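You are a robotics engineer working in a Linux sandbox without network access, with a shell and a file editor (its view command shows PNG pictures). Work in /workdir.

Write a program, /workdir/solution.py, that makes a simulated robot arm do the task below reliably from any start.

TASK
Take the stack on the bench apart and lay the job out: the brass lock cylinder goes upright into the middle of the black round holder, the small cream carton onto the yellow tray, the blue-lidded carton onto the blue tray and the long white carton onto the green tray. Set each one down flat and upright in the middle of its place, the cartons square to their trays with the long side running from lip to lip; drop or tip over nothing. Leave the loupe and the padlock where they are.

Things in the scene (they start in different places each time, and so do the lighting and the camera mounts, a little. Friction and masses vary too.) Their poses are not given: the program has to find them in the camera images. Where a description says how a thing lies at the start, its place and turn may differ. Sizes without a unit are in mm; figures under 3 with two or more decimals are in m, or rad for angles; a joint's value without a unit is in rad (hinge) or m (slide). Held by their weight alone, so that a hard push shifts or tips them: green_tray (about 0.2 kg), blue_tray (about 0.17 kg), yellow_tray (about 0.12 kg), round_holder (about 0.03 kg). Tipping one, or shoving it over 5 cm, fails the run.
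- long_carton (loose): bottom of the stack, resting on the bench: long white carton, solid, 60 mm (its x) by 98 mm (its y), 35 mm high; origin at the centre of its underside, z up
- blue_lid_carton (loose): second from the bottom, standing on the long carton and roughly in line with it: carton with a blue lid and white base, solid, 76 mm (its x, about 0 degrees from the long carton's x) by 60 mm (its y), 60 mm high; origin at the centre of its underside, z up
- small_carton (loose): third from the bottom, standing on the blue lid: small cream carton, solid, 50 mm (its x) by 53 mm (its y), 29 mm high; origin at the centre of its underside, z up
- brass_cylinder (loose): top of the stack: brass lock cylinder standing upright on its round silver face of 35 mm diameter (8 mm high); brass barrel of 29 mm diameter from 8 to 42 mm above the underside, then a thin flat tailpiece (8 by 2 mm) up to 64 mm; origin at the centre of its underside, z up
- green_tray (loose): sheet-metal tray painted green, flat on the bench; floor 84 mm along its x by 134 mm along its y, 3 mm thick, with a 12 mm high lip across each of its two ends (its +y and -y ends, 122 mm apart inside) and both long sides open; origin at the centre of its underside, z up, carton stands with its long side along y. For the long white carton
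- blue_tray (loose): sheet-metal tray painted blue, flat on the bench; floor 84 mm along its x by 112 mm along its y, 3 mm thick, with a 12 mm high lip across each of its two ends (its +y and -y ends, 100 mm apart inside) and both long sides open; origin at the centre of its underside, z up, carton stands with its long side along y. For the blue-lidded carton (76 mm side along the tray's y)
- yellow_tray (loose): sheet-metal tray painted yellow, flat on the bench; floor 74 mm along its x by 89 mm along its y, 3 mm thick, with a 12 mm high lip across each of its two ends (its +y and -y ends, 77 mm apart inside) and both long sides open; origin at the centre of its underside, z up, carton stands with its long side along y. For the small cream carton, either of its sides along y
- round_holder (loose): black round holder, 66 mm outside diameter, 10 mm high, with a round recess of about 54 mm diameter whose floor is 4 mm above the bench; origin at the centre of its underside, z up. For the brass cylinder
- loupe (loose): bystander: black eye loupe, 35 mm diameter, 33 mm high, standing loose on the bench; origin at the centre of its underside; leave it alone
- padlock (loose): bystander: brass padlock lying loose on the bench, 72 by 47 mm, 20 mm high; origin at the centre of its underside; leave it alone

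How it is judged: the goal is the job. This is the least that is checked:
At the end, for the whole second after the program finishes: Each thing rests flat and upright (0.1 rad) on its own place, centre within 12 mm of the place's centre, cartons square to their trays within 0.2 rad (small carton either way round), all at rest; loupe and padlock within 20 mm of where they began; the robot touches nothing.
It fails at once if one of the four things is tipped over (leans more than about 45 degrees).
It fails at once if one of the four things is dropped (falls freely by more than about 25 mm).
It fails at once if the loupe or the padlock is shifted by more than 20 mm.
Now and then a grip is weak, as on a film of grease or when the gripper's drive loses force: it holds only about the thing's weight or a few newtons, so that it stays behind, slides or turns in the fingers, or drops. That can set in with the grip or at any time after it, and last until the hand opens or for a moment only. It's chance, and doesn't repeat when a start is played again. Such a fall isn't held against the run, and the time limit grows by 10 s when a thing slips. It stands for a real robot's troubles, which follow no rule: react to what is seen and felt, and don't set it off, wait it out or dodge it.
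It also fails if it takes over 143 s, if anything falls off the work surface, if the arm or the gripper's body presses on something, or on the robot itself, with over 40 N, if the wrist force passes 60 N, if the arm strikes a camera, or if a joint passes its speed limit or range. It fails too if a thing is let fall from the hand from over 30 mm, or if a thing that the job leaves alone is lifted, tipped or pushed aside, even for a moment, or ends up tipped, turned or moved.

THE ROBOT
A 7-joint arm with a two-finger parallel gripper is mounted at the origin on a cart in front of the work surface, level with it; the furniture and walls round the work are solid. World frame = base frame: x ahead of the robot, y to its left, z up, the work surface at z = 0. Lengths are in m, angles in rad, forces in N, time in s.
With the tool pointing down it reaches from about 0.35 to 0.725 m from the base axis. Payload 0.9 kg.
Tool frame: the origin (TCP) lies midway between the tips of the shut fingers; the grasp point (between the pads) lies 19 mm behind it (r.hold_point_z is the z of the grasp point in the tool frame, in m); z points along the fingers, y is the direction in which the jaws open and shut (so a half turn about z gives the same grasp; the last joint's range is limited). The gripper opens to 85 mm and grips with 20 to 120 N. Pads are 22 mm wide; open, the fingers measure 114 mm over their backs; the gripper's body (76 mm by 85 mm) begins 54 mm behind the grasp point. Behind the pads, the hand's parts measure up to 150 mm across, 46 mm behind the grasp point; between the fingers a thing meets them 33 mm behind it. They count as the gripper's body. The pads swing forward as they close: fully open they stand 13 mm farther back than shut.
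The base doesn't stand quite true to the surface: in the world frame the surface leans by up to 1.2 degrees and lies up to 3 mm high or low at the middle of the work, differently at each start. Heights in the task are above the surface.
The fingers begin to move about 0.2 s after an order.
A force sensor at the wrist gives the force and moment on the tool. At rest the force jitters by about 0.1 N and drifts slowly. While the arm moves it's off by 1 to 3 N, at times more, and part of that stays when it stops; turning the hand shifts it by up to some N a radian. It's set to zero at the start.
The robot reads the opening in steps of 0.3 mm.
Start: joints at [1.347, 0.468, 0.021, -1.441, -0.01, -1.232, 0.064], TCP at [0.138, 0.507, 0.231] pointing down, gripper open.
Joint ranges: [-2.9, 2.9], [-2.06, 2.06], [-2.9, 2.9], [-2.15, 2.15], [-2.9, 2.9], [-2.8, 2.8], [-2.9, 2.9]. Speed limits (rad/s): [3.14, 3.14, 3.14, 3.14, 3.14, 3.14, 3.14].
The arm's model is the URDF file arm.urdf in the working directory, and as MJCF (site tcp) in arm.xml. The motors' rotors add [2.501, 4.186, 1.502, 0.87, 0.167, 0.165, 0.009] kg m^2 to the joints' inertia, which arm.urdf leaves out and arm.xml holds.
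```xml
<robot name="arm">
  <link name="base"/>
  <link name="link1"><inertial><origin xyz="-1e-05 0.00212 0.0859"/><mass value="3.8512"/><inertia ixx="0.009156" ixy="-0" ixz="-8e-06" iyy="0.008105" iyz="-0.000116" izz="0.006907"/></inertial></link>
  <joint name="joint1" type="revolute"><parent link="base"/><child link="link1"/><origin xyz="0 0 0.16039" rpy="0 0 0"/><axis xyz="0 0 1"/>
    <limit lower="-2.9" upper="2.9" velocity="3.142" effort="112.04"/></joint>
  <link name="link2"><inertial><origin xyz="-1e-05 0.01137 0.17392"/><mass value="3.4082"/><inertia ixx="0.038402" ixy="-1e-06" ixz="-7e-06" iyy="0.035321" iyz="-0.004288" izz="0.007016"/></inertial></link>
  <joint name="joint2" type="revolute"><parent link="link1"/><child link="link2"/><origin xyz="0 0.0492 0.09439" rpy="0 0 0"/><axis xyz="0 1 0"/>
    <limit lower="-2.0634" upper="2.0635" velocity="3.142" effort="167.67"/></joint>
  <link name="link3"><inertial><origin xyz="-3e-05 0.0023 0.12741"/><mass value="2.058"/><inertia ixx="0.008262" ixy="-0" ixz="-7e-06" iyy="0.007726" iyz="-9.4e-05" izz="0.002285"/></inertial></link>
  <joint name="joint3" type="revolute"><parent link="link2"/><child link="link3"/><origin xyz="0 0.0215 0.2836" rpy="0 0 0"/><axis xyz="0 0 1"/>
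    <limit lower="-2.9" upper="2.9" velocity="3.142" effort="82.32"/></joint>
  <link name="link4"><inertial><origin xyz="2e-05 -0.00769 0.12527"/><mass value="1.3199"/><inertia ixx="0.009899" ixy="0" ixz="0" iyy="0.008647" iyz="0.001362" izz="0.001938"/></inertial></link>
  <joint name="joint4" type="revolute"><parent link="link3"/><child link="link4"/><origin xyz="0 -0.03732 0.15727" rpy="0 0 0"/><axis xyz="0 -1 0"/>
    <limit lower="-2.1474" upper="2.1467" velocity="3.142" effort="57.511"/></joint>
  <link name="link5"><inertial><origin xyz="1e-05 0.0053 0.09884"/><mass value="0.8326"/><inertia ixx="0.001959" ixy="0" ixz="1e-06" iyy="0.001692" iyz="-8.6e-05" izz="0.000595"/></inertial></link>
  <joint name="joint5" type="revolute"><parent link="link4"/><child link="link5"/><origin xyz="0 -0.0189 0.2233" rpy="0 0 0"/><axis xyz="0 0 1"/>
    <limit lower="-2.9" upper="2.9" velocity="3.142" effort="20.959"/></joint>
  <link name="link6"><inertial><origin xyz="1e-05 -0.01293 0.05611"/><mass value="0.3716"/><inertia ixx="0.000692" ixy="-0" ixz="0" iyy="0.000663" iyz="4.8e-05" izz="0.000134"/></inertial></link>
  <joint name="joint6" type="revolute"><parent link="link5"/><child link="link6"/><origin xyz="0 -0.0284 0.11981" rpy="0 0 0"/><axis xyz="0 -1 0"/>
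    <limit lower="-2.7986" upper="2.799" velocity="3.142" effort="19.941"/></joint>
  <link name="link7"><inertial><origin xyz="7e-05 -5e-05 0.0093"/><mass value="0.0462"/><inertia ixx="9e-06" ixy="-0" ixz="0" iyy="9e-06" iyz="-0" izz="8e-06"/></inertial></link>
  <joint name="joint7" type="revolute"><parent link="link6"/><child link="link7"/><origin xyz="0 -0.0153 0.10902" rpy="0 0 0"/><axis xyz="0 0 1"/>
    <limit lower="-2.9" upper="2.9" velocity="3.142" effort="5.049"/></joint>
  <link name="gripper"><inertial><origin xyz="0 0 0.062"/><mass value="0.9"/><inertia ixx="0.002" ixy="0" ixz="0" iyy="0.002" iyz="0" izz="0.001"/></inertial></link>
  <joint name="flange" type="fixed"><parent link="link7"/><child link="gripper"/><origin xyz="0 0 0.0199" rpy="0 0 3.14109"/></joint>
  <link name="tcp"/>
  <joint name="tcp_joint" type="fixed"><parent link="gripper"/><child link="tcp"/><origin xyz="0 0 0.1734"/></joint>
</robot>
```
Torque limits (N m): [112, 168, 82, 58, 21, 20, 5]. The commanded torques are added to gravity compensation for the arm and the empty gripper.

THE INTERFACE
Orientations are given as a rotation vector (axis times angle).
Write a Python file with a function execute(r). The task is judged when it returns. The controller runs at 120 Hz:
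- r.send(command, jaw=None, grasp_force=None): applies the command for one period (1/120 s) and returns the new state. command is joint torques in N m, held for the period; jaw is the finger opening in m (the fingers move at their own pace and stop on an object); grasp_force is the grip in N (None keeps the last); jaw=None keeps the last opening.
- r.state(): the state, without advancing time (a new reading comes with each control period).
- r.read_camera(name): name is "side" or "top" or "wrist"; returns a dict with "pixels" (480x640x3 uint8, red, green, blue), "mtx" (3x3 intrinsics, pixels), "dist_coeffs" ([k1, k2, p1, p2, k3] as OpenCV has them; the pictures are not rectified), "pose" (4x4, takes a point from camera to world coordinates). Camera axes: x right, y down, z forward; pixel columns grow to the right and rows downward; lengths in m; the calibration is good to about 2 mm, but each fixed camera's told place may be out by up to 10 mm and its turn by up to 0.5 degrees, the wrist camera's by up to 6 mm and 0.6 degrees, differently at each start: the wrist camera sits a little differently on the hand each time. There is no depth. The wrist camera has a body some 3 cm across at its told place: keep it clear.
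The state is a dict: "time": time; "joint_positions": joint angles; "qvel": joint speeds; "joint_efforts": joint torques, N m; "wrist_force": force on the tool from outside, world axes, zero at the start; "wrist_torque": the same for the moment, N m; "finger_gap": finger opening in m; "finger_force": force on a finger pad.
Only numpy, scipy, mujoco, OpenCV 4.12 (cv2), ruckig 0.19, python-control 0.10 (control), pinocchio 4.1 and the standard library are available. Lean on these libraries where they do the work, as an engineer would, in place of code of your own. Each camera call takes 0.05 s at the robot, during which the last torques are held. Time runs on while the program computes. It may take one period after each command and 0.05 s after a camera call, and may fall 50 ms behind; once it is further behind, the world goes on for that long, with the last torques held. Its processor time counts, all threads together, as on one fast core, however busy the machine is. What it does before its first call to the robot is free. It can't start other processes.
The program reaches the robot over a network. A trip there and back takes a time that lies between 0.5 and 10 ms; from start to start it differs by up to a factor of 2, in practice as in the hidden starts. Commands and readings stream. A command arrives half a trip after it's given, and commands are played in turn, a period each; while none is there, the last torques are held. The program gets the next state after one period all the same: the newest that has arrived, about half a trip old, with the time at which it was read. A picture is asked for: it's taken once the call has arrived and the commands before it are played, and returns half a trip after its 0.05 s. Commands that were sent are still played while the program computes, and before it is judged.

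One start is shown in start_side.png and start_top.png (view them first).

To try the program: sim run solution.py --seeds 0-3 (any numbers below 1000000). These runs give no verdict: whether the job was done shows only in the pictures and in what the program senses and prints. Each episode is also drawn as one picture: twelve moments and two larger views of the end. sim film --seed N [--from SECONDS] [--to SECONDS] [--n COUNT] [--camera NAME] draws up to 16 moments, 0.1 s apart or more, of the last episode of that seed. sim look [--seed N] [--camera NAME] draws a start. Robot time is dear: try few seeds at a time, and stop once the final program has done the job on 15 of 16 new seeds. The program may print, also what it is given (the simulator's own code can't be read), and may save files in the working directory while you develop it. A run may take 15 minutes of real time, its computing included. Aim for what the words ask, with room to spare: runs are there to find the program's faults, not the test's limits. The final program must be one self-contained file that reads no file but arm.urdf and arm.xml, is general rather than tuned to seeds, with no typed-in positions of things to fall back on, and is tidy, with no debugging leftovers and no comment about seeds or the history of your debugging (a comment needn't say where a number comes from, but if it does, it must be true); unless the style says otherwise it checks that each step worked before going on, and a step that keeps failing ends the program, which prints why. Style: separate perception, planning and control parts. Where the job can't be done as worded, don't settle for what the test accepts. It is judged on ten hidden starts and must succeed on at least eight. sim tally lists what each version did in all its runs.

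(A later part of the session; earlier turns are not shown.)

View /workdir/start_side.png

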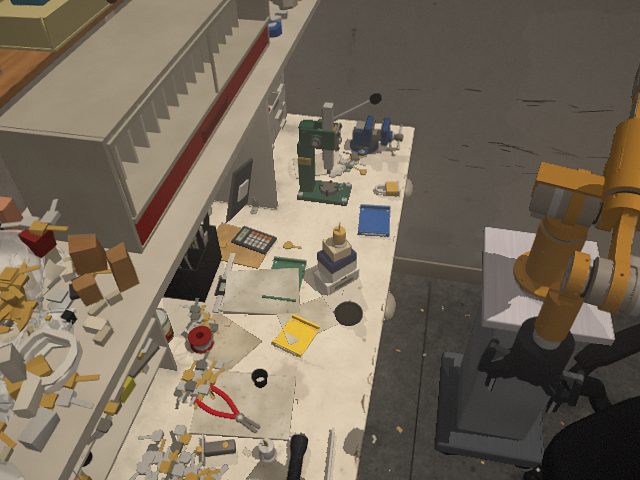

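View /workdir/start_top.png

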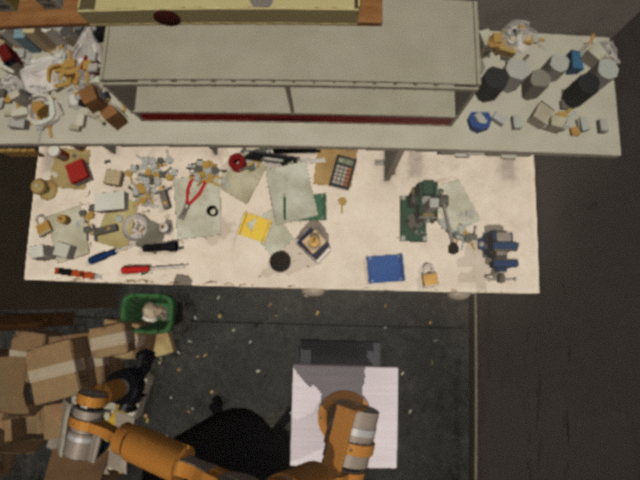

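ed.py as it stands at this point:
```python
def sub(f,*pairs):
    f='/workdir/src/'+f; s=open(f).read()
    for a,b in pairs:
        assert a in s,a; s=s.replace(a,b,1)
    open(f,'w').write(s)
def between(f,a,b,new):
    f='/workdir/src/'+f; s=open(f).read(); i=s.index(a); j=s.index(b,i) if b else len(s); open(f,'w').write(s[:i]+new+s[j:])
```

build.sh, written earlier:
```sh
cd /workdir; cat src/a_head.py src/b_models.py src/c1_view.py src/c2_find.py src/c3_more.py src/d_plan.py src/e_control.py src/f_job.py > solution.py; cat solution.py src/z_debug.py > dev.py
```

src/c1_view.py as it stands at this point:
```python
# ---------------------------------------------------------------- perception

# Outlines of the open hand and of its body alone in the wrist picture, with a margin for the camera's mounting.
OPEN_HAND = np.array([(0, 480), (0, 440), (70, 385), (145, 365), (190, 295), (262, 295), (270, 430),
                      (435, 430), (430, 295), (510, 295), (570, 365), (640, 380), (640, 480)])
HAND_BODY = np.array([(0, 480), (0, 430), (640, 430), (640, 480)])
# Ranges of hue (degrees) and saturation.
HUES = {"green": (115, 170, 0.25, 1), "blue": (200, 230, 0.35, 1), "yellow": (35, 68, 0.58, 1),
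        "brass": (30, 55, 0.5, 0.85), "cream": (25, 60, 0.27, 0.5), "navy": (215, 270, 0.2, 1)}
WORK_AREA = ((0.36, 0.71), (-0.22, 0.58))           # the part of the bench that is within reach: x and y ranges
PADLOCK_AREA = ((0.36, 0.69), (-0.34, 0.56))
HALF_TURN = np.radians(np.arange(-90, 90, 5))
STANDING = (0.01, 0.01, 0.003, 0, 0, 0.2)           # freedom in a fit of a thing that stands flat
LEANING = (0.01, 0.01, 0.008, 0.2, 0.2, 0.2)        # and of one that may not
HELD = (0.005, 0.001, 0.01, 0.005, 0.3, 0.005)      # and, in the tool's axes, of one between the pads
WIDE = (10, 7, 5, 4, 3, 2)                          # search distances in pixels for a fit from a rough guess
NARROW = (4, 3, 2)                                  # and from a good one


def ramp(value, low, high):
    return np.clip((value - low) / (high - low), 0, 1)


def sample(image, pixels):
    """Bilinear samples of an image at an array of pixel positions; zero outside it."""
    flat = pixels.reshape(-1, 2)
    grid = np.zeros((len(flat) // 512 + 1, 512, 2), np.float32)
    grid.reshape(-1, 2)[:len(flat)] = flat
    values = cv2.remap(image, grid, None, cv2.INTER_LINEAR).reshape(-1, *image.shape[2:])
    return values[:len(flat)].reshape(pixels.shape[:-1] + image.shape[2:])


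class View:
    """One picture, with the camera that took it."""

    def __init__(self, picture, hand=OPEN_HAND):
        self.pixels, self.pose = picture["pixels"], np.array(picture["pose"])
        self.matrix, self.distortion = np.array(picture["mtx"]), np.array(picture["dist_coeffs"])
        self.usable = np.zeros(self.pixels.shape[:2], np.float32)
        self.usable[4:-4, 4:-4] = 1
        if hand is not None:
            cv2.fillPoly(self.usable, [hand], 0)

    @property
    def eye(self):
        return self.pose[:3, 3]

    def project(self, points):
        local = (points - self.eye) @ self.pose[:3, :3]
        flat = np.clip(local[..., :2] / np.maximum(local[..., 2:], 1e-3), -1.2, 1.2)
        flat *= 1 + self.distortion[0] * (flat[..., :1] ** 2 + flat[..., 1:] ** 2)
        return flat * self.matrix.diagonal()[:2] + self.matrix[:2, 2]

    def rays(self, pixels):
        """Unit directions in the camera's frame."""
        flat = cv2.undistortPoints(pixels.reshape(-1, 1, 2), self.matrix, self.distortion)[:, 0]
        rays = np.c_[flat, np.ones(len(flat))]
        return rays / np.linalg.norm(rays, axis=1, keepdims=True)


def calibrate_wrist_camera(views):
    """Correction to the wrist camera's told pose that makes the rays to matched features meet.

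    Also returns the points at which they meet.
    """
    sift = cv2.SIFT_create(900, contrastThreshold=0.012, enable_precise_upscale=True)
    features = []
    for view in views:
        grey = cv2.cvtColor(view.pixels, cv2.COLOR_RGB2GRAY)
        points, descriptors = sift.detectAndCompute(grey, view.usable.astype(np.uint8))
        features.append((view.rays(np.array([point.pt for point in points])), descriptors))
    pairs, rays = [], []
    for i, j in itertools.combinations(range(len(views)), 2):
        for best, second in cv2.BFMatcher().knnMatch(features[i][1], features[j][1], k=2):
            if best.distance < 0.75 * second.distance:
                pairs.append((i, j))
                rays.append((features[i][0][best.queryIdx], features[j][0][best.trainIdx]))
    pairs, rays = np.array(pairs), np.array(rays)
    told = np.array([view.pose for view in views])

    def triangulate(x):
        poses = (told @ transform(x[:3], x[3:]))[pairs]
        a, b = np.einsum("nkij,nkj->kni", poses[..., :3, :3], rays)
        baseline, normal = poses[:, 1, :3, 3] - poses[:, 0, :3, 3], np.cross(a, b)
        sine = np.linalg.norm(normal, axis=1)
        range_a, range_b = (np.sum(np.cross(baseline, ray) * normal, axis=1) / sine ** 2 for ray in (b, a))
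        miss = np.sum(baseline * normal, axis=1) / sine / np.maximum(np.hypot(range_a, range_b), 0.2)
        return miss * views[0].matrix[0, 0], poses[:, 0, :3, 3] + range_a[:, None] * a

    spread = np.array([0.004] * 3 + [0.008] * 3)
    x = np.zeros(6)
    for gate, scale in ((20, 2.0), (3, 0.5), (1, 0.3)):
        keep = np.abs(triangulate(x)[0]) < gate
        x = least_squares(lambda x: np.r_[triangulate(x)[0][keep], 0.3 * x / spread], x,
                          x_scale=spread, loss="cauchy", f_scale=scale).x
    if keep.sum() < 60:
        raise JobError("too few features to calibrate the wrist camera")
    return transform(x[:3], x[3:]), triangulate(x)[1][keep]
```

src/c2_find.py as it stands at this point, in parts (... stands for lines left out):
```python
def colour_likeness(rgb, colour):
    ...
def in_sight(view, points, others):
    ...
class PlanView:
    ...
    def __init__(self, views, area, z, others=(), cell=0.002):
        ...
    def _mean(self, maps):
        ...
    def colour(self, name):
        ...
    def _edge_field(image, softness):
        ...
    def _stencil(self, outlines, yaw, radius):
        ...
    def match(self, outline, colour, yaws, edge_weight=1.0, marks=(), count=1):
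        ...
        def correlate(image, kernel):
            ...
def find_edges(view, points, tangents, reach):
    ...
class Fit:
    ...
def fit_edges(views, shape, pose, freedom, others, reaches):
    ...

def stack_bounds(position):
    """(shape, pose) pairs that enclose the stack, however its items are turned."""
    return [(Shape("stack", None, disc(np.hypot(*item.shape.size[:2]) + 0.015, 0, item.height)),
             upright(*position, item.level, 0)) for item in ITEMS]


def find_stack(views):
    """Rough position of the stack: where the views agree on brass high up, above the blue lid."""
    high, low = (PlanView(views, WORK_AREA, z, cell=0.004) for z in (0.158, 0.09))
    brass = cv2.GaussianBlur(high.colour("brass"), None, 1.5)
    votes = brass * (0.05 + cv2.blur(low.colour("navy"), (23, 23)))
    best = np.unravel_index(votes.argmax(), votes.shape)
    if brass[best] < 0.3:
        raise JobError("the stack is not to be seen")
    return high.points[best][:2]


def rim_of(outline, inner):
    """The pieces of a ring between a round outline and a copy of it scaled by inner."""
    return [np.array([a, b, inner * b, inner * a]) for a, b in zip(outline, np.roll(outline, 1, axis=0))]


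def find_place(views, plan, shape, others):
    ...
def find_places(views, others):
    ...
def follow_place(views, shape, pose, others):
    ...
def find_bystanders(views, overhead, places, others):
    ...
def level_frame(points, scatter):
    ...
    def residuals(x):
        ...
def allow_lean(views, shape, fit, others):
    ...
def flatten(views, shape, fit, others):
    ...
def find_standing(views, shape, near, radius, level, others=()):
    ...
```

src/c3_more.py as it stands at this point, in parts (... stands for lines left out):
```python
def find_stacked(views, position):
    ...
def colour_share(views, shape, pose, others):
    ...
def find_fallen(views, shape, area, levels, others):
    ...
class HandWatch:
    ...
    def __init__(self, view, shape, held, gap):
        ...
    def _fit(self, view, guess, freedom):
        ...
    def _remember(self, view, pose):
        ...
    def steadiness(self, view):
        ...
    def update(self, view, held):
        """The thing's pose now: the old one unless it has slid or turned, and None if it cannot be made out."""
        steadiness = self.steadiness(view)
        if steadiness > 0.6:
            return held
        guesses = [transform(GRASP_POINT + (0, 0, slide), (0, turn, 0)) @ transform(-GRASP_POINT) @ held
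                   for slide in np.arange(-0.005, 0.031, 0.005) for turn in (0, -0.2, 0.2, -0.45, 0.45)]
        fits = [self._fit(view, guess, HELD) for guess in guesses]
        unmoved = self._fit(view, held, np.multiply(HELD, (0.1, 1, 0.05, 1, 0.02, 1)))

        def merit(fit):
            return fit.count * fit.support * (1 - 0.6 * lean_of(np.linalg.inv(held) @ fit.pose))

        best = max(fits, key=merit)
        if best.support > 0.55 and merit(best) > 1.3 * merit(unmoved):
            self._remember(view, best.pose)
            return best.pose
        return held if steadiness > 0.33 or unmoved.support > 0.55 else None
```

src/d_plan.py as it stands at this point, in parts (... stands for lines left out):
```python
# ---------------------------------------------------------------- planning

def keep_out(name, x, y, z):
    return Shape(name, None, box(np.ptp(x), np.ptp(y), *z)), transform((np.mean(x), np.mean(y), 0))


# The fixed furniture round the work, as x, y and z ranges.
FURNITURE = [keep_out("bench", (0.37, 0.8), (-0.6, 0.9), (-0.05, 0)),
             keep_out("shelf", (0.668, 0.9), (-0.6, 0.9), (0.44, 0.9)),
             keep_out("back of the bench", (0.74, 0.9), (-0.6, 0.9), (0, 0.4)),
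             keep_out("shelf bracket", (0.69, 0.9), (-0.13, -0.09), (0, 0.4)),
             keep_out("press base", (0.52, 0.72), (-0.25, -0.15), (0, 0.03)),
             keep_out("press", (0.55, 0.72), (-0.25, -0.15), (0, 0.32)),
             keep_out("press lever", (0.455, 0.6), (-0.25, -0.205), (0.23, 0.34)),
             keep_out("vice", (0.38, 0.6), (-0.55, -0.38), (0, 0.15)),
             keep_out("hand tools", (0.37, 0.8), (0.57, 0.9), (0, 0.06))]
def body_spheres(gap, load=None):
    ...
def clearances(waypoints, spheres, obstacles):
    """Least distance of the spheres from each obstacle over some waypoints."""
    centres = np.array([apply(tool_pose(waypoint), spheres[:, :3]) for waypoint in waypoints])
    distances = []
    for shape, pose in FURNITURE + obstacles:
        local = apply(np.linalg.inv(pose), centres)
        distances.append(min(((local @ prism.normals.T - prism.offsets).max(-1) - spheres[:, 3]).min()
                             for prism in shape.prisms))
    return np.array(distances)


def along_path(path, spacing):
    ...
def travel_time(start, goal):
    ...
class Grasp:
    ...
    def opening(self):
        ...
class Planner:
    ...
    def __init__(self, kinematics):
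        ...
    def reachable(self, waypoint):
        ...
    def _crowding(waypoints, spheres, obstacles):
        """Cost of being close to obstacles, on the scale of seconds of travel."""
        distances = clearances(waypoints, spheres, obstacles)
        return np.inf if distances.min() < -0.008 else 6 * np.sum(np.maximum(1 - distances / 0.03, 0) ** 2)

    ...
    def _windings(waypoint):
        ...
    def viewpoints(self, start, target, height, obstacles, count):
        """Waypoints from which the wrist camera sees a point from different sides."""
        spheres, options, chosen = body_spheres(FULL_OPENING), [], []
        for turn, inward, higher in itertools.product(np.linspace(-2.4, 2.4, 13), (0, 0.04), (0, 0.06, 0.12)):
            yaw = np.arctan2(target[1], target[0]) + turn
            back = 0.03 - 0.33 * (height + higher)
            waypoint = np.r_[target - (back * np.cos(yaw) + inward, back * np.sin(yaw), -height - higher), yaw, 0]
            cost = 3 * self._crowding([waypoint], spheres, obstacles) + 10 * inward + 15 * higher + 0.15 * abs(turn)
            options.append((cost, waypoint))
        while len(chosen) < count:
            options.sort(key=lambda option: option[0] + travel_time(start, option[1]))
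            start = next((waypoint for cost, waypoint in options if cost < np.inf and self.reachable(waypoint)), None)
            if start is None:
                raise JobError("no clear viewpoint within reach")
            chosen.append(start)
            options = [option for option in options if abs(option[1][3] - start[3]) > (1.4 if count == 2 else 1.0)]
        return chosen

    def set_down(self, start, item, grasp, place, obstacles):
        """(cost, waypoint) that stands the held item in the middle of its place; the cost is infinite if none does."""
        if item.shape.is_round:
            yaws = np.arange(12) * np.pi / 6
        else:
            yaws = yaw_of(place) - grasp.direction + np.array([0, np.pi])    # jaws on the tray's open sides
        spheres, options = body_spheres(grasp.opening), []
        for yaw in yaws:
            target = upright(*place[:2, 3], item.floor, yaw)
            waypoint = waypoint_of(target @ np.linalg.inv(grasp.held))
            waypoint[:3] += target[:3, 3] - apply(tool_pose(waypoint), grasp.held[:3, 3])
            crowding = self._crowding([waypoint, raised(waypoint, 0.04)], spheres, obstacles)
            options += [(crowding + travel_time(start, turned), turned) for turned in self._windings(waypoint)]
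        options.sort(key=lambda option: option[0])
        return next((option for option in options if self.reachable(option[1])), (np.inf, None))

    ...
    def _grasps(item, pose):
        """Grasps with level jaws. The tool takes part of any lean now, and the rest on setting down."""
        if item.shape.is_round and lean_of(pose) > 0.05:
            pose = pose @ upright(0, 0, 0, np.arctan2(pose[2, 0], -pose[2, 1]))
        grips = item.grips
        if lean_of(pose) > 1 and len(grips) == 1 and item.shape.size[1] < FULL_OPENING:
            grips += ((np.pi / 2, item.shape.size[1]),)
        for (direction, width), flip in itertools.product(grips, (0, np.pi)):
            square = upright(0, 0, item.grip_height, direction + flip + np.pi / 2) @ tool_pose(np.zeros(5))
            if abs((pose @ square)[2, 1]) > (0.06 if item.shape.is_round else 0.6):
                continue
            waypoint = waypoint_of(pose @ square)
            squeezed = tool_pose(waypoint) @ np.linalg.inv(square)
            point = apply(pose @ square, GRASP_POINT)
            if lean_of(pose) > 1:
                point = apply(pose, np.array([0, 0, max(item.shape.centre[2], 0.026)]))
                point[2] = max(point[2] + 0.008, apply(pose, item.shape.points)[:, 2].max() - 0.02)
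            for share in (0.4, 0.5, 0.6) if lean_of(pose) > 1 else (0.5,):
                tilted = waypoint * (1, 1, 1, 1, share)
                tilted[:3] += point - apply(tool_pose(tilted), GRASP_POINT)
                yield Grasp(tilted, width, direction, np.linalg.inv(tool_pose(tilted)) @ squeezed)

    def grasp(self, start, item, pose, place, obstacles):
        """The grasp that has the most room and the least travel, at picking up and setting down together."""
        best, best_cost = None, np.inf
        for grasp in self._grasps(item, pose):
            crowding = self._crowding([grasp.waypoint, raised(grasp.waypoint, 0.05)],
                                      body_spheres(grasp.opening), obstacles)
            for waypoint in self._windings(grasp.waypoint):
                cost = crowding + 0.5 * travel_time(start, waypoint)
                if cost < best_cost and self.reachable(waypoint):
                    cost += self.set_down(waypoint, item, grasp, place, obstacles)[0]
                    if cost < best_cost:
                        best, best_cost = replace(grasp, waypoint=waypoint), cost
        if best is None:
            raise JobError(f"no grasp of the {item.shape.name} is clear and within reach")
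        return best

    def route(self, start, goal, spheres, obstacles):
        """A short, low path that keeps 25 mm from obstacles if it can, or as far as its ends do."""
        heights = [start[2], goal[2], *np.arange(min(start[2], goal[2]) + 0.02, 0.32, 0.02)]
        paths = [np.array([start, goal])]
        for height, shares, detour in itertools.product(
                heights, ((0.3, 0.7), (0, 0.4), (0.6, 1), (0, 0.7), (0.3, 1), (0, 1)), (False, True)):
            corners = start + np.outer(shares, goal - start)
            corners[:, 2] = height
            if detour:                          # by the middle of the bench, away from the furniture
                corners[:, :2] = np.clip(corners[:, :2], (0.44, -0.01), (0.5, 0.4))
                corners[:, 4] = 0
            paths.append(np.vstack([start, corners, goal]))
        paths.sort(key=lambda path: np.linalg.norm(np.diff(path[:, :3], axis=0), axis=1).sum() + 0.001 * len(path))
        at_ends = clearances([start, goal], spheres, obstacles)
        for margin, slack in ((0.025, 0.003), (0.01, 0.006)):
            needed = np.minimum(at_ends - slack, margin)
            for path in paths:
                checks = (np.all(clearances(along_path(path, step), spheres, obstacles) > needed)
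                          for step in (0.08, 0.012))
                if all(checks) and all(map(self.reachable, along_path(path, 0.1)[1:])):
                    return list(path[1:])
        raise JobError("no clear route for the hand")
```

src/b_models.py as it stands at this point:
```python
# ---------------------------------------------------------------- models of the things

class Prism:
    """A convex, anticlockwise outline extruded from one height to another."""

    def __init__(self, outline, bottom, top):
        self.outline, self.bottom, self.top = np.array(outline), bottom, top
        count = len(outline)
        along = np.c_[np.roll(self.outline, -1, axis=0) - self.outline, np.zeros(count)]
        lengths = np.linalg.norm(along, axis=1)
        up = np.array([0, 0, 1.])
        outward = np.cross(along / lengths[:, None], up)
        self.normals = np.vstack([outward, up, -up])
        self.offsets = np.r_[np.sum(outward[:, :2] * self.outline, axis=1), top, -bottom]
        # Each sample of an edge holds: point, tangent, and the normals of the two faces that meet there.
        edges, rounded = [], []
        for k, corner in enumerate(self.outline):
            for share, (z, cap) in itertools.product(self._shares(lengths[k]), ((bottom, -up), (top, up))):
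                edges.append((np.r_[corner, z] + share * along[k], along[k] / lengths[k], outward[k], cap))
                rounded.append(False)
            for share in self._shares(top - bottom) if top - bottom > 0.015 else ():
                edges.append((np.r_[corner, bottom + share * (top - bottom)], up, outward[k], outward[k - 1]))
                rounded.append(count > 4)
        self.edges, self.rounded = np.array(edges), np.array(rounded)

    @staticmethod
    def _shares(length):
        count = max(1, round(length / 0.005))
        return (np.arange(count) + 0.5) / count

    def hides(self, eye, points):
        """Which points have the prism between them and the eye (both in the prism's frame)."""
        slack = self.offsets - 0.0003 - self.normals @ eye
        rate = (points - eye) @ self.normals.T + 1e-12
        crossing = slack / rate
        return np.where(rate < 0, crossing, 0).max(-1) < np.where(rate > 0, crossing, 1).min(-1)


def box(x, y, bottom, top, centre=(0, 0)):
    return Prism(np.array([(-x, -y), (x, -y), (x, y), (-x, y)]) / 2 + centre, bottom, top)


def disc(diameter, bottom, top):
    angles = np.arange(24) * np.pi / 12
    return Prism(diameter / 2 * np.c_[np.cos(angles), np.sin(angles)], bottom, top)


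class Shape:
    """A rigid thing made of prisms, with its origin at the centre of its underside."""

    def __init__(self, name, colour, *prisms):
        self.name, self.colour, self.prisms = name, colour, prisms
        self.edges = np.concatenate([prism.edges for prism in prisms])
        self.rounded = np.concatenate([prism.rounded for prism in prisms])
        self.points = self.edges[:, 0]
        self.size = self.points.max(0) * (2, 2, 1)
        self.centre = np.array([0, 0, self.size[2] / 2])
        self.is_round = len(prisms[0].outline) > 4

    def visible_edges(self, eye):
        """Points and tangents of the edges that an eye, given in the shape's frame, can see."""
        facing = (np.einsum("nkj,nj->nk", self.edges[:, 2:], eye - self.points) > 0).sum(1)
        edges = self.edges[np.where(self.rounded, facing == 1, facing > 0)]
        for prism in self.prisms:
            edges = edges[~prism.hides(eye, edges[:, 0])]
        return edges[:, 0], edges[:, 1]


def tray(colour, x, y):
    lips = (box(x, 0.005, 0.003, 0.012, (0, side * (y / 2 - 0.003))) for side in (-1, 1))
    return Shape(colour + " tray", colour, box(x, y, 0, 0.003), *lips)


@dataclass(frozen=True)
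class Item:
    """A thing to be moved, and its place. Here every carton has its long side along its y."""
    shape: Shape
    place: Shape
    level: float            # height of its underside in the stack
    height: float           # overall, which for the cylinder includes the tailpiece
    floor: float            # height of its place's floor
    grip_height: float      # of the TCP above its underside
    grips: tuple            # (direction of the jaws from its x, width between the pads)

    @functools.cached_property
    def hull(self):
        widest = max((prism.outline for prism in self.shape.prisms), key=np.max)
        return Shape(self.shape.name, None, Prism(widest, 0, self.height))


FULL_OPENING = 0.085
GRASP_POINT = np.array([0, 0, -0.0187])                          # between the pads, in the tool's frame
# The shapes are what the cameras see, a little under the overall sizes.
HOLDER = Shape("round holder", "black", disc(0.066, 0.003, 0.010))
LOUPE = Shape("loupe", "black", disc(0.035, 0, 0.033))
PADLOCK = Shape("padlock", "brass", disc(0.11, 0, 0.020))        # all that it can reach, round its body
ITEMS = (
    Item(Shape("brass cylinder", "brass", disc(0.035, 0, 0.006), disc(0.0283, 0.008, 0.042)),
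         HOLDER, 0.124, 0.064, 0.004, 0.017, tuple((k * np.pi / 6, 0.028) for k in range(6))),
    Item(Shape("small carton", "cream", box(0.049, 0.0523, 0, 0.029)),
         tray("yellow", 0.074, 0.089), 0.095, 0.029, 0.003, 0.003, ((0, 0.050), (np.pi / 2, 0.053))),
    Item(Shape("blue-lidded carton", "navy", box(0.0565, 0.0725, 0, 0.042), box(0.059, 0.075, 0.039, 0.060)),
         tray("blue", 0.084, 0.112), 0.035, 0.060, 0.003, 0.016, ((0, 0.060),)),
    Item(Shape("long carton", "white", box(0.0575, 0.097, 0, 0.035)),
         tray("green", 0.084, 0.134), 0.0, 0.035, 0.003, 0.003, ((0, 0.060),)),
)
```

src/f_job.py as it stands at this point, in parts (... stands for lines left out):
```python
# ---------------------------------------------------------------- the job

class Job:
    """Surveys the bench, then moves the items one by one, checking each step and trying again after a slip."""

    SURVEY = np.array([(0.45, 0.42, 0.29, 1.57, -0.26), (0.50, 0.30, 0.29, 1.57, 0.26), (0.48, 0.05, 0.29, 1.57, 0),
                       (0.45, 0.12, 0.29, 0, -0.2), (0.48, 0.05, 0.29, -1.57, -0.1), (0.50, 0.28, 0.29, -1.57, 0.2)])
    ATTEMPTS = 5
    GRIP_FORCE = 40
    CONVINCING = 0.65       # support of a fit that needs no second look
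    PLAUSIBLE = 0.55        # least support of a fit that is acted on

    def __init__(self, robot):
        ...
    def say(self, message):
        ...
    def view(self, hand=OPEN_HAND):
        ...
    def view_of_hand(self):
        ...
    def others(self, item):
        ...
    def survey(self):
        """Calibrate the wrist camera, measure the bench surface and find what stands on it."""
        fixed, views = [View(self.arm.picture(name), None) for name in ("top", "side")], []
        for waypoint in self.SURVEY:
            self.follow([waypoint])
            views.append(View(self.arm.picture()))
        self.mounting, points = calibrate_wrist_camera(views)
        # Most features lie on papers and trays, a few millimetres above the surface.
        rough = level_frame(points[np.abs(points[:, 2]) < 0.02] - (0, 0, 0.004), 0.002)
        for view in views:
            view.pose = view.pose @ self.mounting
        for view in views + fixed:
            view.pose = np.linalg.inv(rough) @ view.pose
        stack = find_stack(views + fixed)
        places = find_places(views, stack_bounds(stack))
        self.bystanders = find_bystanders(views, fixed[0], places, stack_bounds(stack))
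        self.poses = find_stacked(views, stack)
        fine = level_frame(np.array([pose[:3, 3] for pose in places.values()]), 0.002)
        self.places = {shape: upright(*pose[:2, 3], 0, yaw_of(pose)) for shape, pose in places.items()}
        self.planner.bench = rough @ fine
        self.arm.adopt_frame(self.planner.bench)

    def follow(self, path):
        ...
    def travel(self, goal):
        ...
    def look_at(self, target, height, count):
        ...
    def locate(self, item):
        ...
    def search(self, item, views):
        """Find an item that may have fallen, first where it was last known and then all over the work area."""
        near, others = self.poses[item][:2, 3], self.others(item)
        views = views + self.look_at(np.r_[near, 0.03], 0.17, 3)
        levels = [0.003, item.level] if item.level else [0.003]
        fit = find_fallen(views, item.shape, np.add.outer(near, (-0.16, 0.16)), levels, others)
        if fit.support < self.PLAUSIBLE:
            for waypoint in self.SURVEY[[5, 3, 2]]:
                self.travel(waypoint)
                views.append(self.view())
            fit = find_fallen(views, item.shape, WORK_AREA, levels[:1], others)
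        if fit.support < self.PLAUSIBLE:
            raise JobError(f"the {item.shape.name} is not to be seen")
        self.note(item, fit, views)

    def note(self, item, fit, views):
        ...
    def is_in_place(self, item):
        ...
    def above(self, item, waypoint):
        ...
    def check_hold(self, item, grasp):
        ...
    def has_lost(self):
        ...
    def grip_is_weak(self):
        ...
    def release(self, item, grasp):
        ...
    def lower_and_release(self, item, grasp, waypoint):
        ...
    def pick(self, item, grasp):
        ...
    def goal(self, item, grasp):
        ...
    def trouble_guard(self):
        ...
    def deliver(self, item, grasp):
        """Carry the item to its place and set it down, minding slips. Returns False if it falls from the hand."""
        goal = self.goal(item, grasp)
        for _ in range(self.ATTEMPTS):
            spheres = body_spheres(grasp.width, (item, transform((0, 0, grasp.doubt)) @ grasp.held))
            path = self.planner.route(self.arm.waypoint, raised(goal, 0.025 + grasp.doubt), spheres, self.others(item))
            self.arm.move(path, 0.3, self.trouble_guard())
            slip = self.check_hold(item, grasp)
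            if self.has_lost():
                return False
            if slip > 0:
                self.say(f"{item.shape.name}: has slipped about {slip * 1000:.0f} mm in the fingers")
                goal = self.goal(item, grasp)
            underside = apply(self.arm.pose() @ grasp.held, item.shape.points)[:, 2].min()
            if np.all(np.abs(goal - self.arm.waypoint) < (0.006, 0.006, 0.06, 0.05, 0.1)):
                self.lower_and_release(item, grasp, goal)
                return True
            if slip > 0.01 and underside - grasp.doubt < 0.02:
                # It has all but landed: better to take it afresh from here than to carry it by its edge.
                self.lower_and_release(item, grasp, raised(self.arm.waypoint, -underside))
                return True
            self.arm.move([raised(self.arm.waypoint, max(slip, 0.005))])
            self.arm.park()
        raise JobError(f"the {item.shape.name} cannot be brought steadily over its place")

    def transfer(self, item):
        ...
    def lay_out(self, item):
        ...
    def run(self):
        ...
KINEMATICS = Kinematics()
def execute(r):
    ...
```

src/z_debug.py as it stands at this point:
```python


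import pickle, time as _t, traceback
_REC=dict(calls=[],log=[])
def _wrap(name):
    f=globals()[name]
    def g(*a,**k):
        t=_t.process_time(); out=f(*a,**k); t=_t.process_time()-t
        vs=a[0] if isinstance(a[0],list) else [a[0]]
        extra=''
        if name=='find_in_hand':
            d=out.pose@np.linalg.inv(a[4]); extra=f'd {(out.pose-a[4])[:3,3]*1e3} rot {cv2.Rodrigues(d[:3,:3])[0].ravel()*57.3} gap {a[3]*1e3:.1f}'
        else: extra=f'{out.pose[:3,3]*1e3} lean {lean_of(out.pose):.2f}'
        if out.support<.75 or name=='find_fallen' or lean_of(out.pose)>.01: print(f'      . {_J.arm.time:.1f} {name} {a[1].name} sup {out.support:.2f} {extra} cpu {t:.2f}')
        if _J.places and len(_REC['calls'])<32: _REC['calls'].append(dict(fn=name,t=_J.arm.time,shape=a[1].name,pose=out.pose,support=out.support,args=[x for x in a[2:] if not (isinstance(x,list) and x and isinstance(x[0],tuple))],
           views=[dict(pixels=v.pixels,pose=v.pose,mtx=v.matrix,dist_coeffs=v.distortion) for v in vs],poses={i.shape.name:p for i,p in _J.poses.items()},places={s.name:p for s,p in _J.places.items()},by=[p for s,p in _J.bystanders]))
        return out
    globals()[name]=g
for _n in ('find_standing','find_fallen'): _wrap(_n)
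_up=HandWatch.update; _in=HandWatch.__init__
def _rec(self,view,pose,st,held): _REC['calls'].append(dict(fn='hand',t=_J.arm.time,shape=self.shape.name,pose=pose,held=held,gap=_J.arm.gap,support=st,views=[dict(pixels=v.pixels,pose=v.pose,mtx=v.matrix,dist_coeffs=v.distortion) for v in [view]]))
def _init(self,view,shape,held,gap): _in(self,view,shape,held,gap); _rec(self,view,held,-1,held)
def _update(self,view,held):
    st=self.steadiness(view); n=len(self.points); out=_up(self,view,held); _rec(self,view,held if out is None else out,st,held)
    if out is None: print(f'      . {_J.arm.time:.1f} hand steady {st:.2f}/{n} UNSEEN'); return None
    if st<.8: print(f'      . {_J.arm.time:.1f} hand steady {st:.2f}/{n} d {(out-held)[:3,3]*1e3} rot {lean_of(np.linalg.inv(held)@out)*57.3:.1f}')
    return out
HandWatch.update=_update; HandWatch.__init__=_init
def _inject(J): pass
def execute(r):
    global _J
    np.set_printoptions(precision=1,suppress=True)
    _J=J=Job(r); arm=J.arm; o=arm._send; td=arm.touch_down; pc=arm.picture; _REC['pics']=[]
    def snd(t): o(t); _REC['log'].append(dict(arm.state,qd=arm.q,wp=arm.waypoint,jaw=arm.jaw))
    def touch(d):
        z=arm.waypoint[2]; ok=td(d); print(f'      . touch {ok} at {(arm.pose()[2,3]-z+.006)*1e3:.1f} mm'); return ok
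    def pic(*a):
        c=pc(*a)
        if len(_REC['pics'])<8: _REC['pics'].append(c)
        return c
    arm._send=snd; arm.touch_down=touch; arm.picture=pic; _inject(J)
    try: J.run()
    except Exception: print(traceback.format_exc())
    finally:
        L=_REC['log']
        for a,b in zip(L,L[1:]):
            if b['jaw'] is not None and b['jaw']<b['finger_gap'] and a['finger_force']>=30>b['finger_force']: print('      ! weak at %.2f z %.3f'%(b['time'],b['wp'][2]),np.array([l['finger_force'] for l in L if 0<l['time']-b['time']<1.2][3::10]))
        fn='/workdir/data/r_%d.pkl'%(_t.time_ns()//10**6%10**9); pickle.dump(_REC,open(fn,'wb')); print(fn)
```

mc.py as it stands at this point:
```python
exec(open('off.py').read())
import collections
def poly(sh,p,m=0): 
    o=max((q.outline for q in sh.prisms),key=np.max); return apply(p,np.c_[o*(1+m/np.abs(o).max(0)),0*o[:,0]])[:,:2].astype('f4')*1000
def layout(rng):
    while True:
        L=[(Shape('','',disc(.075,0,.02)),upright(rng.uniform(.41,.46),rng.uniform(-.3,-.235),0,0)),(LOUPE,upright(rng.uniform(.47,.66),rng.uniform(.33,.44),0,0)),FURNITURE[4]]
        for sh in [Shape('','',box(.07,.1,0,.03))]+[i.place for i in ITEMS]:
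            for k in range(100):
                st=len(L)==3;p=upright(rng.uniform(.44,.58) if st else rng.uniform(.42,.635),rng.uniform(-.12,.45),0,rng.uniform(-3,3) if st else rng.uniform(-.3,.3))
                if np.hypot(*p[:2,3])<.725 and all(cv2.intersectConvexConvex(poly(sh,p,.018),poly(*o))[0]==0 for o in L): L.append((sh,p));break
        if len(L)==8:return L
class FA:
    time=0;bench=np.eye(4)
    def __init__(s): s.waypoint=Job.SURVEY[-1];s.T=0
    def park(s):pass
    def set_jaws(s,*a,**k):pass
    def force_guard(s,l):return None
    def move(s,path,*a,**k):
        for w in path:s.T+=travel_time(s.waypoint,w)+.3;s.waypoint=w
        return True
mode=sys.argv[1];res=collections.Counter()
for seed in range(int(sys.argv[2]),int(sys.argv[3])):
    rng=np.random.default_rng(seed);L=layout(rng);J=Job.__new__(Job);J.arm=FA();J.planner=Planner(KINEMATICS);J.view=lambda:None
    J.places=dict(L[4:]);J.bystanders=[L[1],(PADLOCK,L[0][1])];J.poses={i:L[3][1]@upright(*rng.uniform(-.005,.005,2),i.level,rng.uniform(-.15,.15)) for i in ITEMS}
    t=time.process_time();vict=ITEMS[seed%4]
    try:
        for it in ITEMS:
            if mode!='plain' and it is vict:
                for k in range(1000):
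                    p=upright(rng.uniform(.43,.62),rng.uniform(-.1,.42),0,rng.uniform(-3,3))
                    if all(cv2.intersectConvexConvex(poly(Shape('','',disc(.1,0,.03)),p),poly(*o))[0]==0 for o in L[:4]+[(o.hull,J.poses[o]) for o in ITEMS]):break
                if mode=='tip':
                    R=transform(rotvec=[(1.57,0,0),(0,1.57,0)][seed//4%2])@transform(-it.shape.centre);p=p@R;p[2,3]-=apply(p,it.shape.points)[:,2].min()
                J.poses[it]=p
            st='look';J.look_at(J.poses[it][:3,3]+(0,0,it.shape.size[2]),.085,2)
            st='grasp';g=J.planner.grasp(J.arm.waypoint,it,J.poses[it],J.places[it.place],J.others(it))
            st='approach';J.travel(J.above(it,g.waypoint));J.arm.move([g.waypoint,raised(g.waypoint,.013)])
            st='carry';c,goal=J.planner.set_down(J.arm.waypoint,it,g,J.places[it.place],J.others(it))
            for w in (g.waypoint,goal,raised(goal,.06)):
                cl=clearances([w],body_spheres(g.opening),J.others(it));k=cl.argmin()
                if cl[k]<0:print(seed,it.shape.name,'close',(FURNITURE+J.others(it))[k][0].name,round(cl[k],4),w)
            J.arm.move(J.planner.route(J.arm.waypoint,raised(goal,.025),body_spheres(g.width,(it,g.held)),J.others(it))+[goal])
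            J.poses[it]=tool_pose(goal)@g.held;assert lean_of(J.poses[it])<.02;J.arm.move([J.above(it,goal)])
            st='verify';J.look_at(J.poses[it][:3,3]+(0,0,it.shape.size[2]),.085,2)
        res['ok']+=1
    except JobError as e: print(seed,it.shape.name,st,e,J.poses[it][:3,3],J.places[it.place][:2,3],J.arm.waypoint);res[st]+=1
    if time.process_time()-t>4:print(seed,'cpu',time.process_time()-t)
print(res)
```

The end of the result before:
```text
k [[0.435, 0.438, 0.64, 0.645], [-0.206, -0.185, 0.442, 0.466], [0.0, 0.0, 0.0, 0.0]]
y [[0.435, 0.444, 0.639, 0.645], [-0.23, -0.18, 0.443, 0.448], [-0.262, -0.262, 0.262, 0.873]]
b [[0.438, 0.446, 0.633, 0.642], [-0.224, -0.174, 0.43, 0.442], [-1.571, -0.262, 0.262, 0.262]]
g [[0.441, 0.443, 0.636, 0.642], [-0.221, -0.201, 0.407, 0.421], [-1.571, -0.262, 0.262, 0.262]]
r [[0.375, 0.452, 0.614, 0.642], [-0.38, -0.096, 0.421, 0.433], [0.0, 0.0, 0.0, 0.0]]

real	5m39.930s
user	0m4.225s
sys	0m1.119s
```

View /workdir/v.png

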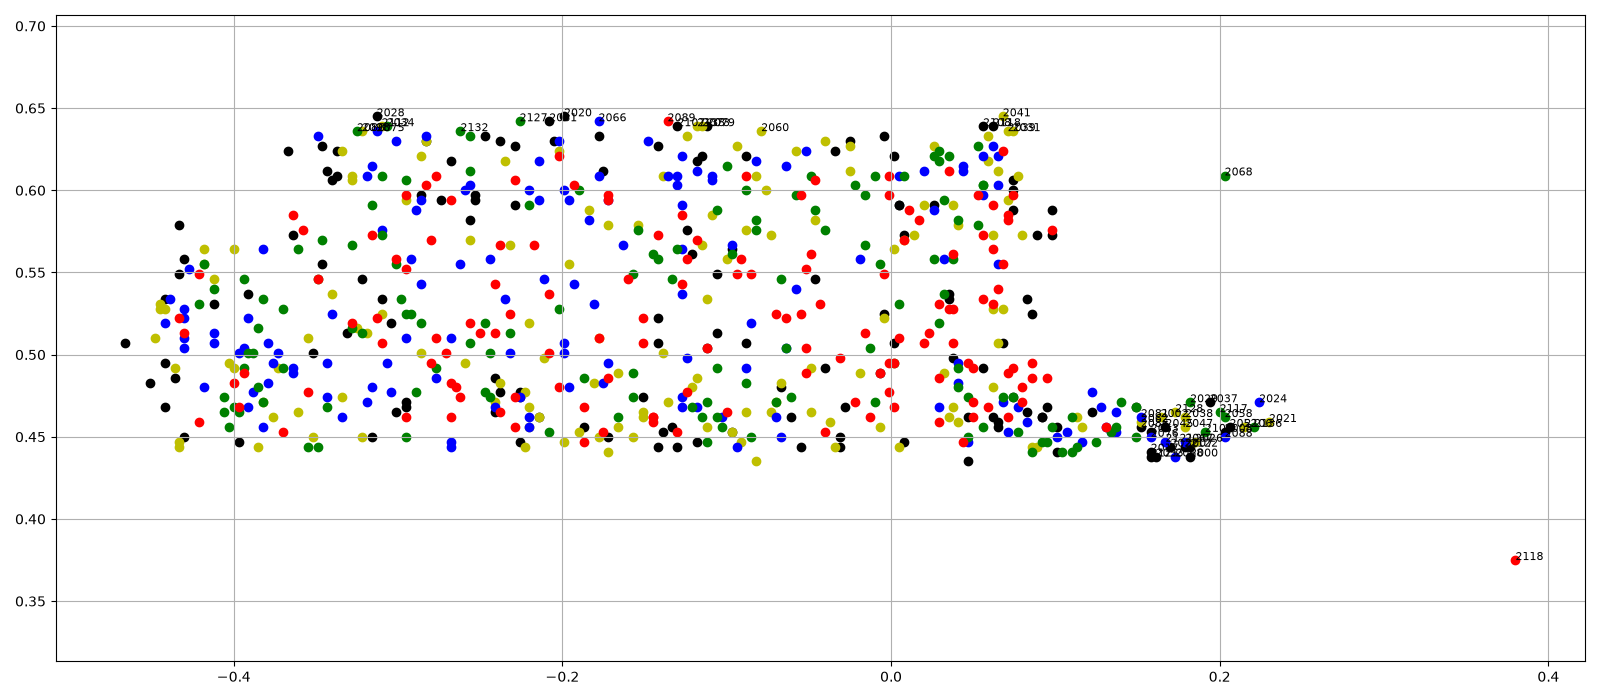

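```bash
cd /workdir; python - <<'E'
from ed import *
sub('c1_view.py',('(-0.22, 0.58)','(-0.37, 0.58)'),('PADLOCK_AREA = ((0.36, 0.69), (-0.34, 0.56))\n',''))
sub('c2_find.py',('PADLOCK_AREA','WORK_AREA'))
between('c2_find.py','def find_stack(','def rim_of','''def find_stack(views, fixed_views):
    """Position of the stack: of the spots where the views agree on brass high up, the one that fits the cylinder."""
    top = ITEMS[0]
    plan = PlanView(views + fixed_views, WORK_AREA, top.level + 0.034, cell=0.004)
    votes, fits = cv2.GaussianBlur(plan.colour(top.shape.colour), None, 1.5), []
    for _ in range(6):
        spot = plan.points[np.unravel_index(votes.argmax(), votes.shape)]
        votes[np.linalg.norm(plan.points - spot, axis=2) < 0.04] = 0
        fits.append(find_standing(views, top.shape, spot[:2], 0.02, top.level))
    best = max(fits, key=lambda fit: fit.support * min(fit.count / 80, 1))
    if best.support < 0.6:
        raise JobError("the stack is not to be seen")
    return best.pose[:2, 3]


''')
sub('c3_more.py',('GRASP_POINT + (0, 0, slide)','GRASP_POINT - slide * held[:3, 2]'))
sub('d_plan.py',('''             keep_out("press base", (0.52, 0.72), (-0.25, -0.15), (0, 0.03)),
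             keep_out("press", (0.55, 0.72), (-0.25, -0.15), (0, 0.32)),
             keep_out("press lever", (0.455, 0.6), (-0.25, -0.205), (0.23, 0.34)),
''','''             *PRESS,
             keep_out("press lever", (0.455, 0.6), (-0.25, -0.2), (0.23, 0.34)),
'''),('FURNITURE = [','''PRESS = [keep_out("press base", (0.52, 0.72), (-0.25, -0.15), (0, 0.03)),
         keep_out("press", (0.55, 0.72), (-0.25, -0.15), (0, 0.32))]
FURNITURE = ['''),
('''        distances.append(min(((local @ prism.normals.T - prism.offsets).max(-1) - spheres[:, 3]).min()
                             for prism in shape.prisms))''','''        distances.append(min((prism.distance(local) - spheres[:, 3]).min() for prism in shape.prisms))'''),
('''        return np.inf if distances.min() < -0.008 else 6 * np.sum(np.maximum(1 - distances / 0.03, 0) ** 2)
''','''        weights = [6] + [60] * (len(FURNITURE) - 1) + [6] * len(obstacles)    # the bench is always near
        return np.inf if distances.min() < -0.008 else weights @ np.maximum(1 - distances / 0.03, 0) ** 2
'''),('raised(waypoint, 0.04)]','raised(waypoint, item.height)]'),('raised(grasp.waypoint, 0.05)]','raised(grasp.waypoint, item.height)]'),
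('''                corners[:, 4] = 0
''','''                corners[:, 4] = np.clip(0, *sorted((start[4], goal[4])))
'''),
('cost = crowding + 0.5 * travel_time(start, waypoint)','cost = crowding + 0.5 * travel_time(start, waypoint) + 25 * abs(waypoint[4])'),
('''            for share in (0.4, 0.5, 0.6) if lean_of(pose) > 1 else (0.5,):
                tilted = waypoint * (1, 1, 1, 1, share)
                tilted[:3] += point - apply(tool_pose(tilted), GRASP_POINT)
''','''            for tilt in (0, -0.15, 0.15) if lean_of(pose) > 1 else (0, -0.2, 0.2, -0.42, 0.42):
                tilted = np.r_[waypoint[:4], waypoint[4] / 2 + tilt]
                tilted[:3] += point + (0, 0, 0.013 * abs(tilt)) - apply(tool_pose(tilted), GRASP_POINT)
'''),('''Grasps with level jaws. The tool takes part of any lean now, and the rest on setting down."""''','''Grasps with level jaws, some tilted to keep the wrist away from the furniture.

        The tool takes half of any lean of the item now, and the other half on setting down.
        """'''))
between('d_plan.py','        for turn, inward, higher in','        while len(chosen)','''        for turn, inward, higher, pitch in itertools.product(
                np.linspace(-2.4, 2.4, 13), (0, 0.04), (0, 0.06, 0.12), (0, -0.35, 0.35)):
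            waypoint = np.array([0, 0, 0, np.arctan2(target[1], target[0]) + turn, pitch])
            in_view = np.array([0.03 - 0.33 * (height + higher), 0, height + higher])
            waypoint[:3] = target - (inward, 0, 0) - apply(tool_pose(waypoint), in_view)
            cost = 10 * inward + 15 * higher + 0.15 * abs(turn) + 4 * abs(pitch)
            options.append((cost + 3 * self._crowding([waypoint], spheres, obstacles), waypoint))
''')
sub('b_models.py',('    def hides(','''    def distance(self, points):
        """Distance of points from the prism, negative inside it."""
        gaps = points @ self.normals.T - self.offsets
        if len(self.outline) > 4:
            gaps = np.concatenate([gaps[..., :-2].max(-1, keepdims=True), gaps[..., -2:]], axis=-1)
        return np.linalg.norm(np.maximum(gaps, 0), axis=-1) + np.minimum(gaps.max(-1), 0)

    def hides('''))
sub('f_job.py',('(0.45, 0.12, 0.29, 0, -0.2), (0.48','(0.45, 0.12, 0.29, 0, -0.2), (0.43, -0.1, 0.36, -1.57, -0.1),\n                       (0.48'),('[[5, 3, 2]]','[[6, 5, 3, 2]]'),
('find_stack(views + fixed)','find_stack(views, fixed)'),('find_places(views, stack_bounds(stack))','find_places(views, stack_bounds(stack) + PRESS)'),('places, stack_bounds(stack))','places, stack_bounds(stack) + PRESS)'),
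('transform((0, 0, grasp.doubt)) @ grasp.held','grasp.held @ transform((0, 0, -grasp.doubt))'))
sub('z_debug.py',("['pics'])<8","['pics'])<9"),("if out.support<.75 or name=='find_fallen' or lean_of(out.pose)>.01:","if _J.places and (out.support<.75 or name=='find_fallen' or lean_of(out.pose)>.01):"))
s=open('mc.py').read()
s=s.replace("class FA:","""LAY=list(pickle.load(open('lay.pkl','rb')).values())
def layout(rng):
    r=LAY[seed];L=[(Shape('','',box(.07,.1,0,.03)),upright(*r[4][:2],0,rng.uniform(-3,3)))]+[(i.place,upright(x,y,0,np.clip(a,-.27,.27))) for i,(x,y,a) in zip(ITEMS,r)]
    while True:
        B=[(Shape('','',disc(.075,0,.02)),upright(rng.uniform(.41,.46),rng.uniform(-.37,-.235),0,0)),(LOUPE,upright(rng.uniform(.47,.66),rng.uniform(.3,.46),0,0))]
        if all(cv2.intersectConvexConvex(poly(*b,.016),poly(*o))[0]==0 for o in L for b in B): return B+[PRESS[0]]+L
class FA:""").replace("    rng=np.random.default_rng(seed);","    if seed in (68,118):continue\n    rng=np.random.default_rng(seed);").replace("if cl[k]<0:","k=k if cl[k]<0 else 1+cl[1:len(FURNITURE)].argmin()\n                if cl[k]<.008:").replace("            st='carry';","            res['pitch %.1f'%abs(g.waypoint[4])]+=1;st='carry';").replace("-t>4","-t>7")
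open('mc.py','w').write(s)
E
sh build.sh; cat > m.py <<'E'
exec(open('off.py').read())
seen=set();fs_=find_standing;Bs=[]
def find_standing(*a):
    f=fs_(*a);LOG.append('%.2f/%d'%(f.support,f.count));return f
for fn,V,F in surveys():
    k=tuple((F[0].eye*300).round())
    if k in seen: continue
    seen.add(k);LOG=[];t=time.process_time();st=find_stack(V,F);o=stack_bounds(st)+PRESS;pl=find_places(V,o);by=find_bystanders(V,F[0],pl,o)
    P=np.stack(np.meshgrid(np.arange(.44,.52,.002),np.arange(-.27,-.19,.002),np.arange(.28,.36,.002),indexing='ij'),-1)
    sc=sum(sample(cv2.GaussianBlur(v.pixels.astype('f4').mean(2),None,3),v.project(P)) for v in F);Bs.append(P[np.unravel_index(sc.argmin(),sc.shape)])
    print(fn[5:16],st,*LOG,by[0][1][:2,3],by[1][1][:2,3],'%.1f'%(time.process_time()-t))
print('ball',np.median(Bs,0),np.std(Bs,0))
E
export OMP_NUM_THREADS=1; python m.py >o4 2>&1 & python mc.py plain 0 47 >o1 2>&1 & python mc.py plain 47 94 >o2 2>&1 & python mc.py plain 94 140 >o3 2>&1; wait; tail -n 60 o1 o2 o3 o4
```

```text
==> o1 <==
2 small carton close press base 0.0073 [ 0.461 -0.168  0.009  1.309  0.2  ]
6 small carton grasp no grasp of the small carton is clear and within reach [0.456 0.037 0.095] [0.459 0.037] [0.454 0.037 0.209 0.08  0.   ]
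8 brass cylinder close press lever -0.0032 [ 0.453 -0.211  0.088  1.571  0.42 ]
8 small carton look no clear route for the hand [0.544 0.421 0.095] [ 0.489 -0.032] [ 0.392 -0.221  0.127 -2.421  0.35 ]
21 small carton close press lever -0.0234 [ 0.46  -0.222  0.073  1.396 -0.42 ]
21 small carton carry no clear route for the hand [ 0.51  -0.022  0.095] [ 0.459 -0.23 ] [ 0.518 -0.02   0.118  0.252 -0.42 ]
24 blue-lidded carton grasp no grasp of the blue-lidded carton is clear and within reach [0.465 0.096 0.035] [ 0.471 -0.224] [0.465 0.094 0.18  1.804 0.   ]
29 long carton close press base -0.0059 [ 0.47  -0.19   0.013  1.396  0.42 ]
29 long carton close press 0.0033 [ 0.47  -0.19   0.073  1.396  0.42 ]
30 long carton close press base -0.0035 [ 0.467 -0.153  0.009  1.309  0.2  ]
31 small carton close shelf bracket 0.001 [ 0.634 -0.081  0.013  1.309  0.42 ]
31 small carton close shelf bracket 0.001 [ 0.634 -0.081  0.073  1.309  0.42 ]
37 brass cylinder close press lever 0.0034 [ 0.471 -0.202  0.088  1.571  0.42 ]
38 small carton close press base 0.0067 [ 0.463 -0.187  0.013  1.745  0.42 ]
41 small carton close shelf bracket 0.0077 [ 0.644 -0.076  0.013  1.484  0.42 ]
41 small carton close shelf bracket 0.0077 [ 0.644 -0.076  0.073  1.484  0.42 ]
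43 long carton grasp no grasp of the long carton is clear and within reach [ 0.453 -0.128  0.   ] [ 0.621 -0.035] [ 0.45  -0.11   0.18   1.726  0.   ]
44 blue-lidded carton grasp no grasp of the blue-lidded carton is clear and within reach [ 0.58  -0.1    0.035] [0.609 0.178] [ 0.585 -0.063  0.3    1.429  0.   ]
Counter({'pitch 0.0': 128, 'ok': 41, 'pitch 0.2': 28, 'pitch 0.4': 19, 'grasp': 4, 'look': 1, 'carry': 1})

==> o2 <==
52 brass cylinder grasp no grasp of the brass cylinder is clear and within reach [ 0.482 -0.086  0.124] [ 0.456 -0.206] [ 0.44  -0.087  0.251  0.624  0.   ]
58 long carton close press base 0.0017 [ 0.462 -0.211  0.013  1.571  0.42 ]
88 blue-lidded carton close press lever -0.0019 [ 0.449 -0.211  0.086  1.484  0.42 ]
Counter({'pitch 0.0': 131, 'ok': 45, 'pitch 0.2': 38, 'pitch 0.4': 11, 'grasp': 1})

==> o3 <==
95 long carton close press base -0.0054 [ 0.469 -0.147  0.013  1.309  0.42 ]
95 long carton close press 0.0075 [ 0.469 -0.147  0.073  1.309  0.42 ]
106 small carton close press lever 0.0017 [ 0.457 -0.223  0.073  1.658  0.42 ]
117 long carton close press base -0.0002 [ 0.466 -0.208  0.013  1.745  0.42 ]
128 small carton close press base 0.0032 [ 0.464 -0.181  0.013  1.484  0.42 ]
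135 small carton grasp no grasp of the small carton is clear and within reach [0.462 0.147 0.095] [0.462 0.151] [ 0.46   0.147  0.209 -0.092  0.   ]
136 long carton close press lever -0.0036 [ 0.458 -0.228  0.073  1.833  0.42 ]
Counter({'pitch 0.0': 137, 'ok': 44, 'pitch 0.2': 28, 'pitch 0.4': 12, 'grasp': 1})

==> o4 <==
r_215134633 [0.543 0.283] 0.84/203 0.43/32 0.23/46 0.27/74 0.29/45 0.27/74 [0.58  0.388] [ 0.444 -0.241] 3.4
r_215134805 [0.499 0.201] 0.90/307 0.36/75 0.29/58 0.39/17 0.28/42 0.27/41 [0.654 0.42 ] [ 0.411 -0.259] 3.3
r_216150749 [0.506 0.04 ] 0.93/280 0.29/43 0.22/50 0.27/54 0.38/64 0.00/0 [0.602 0.38 ] [ 0.438 -0.253] 3.1
r_216167192 [ 0.458 -0.112] 0.87/179 0.25/59 0.44/31 0.23/35 0.23/34 0.00/0 [0.592 0.406] [ 0.453 -0.25 ] 3.0
r_216203226 [ 0.484 -0.085] 0.90/214 0.19/52 0.00/0 0.18/48 0.45/33 0.20/49 [0.612 0.41 ] [ 0.405 -0.238] 3.2
r_216793489 [0.555 0.246] 0.89/207 0.44/15 0.00/0 0.61/43 0.44/52 0.29/61 [0.644 0.36 ] [ 0.405 -0.247] 3.1
r_216794462 [0.487 0.403] 0.91/177 0.45/34 0.38/16 0.00/0 0.16/42 0.45/54 [0.566 0.434] [ 0.432 -0.265] 3.1
r_216933828 [0.499 0.277] 0.87/229 0.00/0 0.42/32 0.00/0 0.24/57 0.30/57 [0.62  0.404] [ 0.405 -0.25 ] 3.0
r_217004044 [0.532 0.199] 0.88/277 0.22/50 0.46/33 0.00/0 0.20/58 0.37/61 [0.476 0.436] [ 0.441 -0.295] 3.2
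r_217115415 [0.589 0.111] 0.84/215 0.33/46 0.29/45 0.00/0 0.61/42 0.30/46 [0.478 0.288] [ 0.414 -0.247] 3.0
r_217207223 [0.461 0.149] 0.95/293 0.20/51 0.44/26 0.00/0 0.21/52 0.30/72 [0.622 0.394] [ 0.411 -0.262] 3.2
r_217604711 [ 0.493 -0.074] 0.91/231 0.18/48 0.28/42 0.17/52 0.27/40 0.00/0 [0.618 0.388] [ 0.417 -0.259] 3.2
r_218036201 [0.516 0.232] 0.85/226 0.47/36 0.35/27 0.00/0 0.16/47 0.24/13 [0.594 0.384] [ 0.429 -0.289] 3.1
r_218046452 [0.548 0.4  ] 0.90/166 0.19/49 0.52/26 0.26/50 0.00/0 0.34/15 [0.634 0.404] [ 0.405 -0.235] 3.1
r_218867132 [0.611 0.012] 0.89/252 0.29/75 0.33/26 0.00/0 0.52/37 0.29/75 [0.622 0.388] [ 0.453 -0.235] 3.1
r_218887435 [0.442 0.268] 0.84/217 0.30/34 0.20/48 0.42/32 0.26/49 0.55/17 [0.596 0.412] [ 0.456 -0.31 ] 3.2
ball [ 0.483 -0.248  0.299] [0.007 0.009 0.01 ]
```

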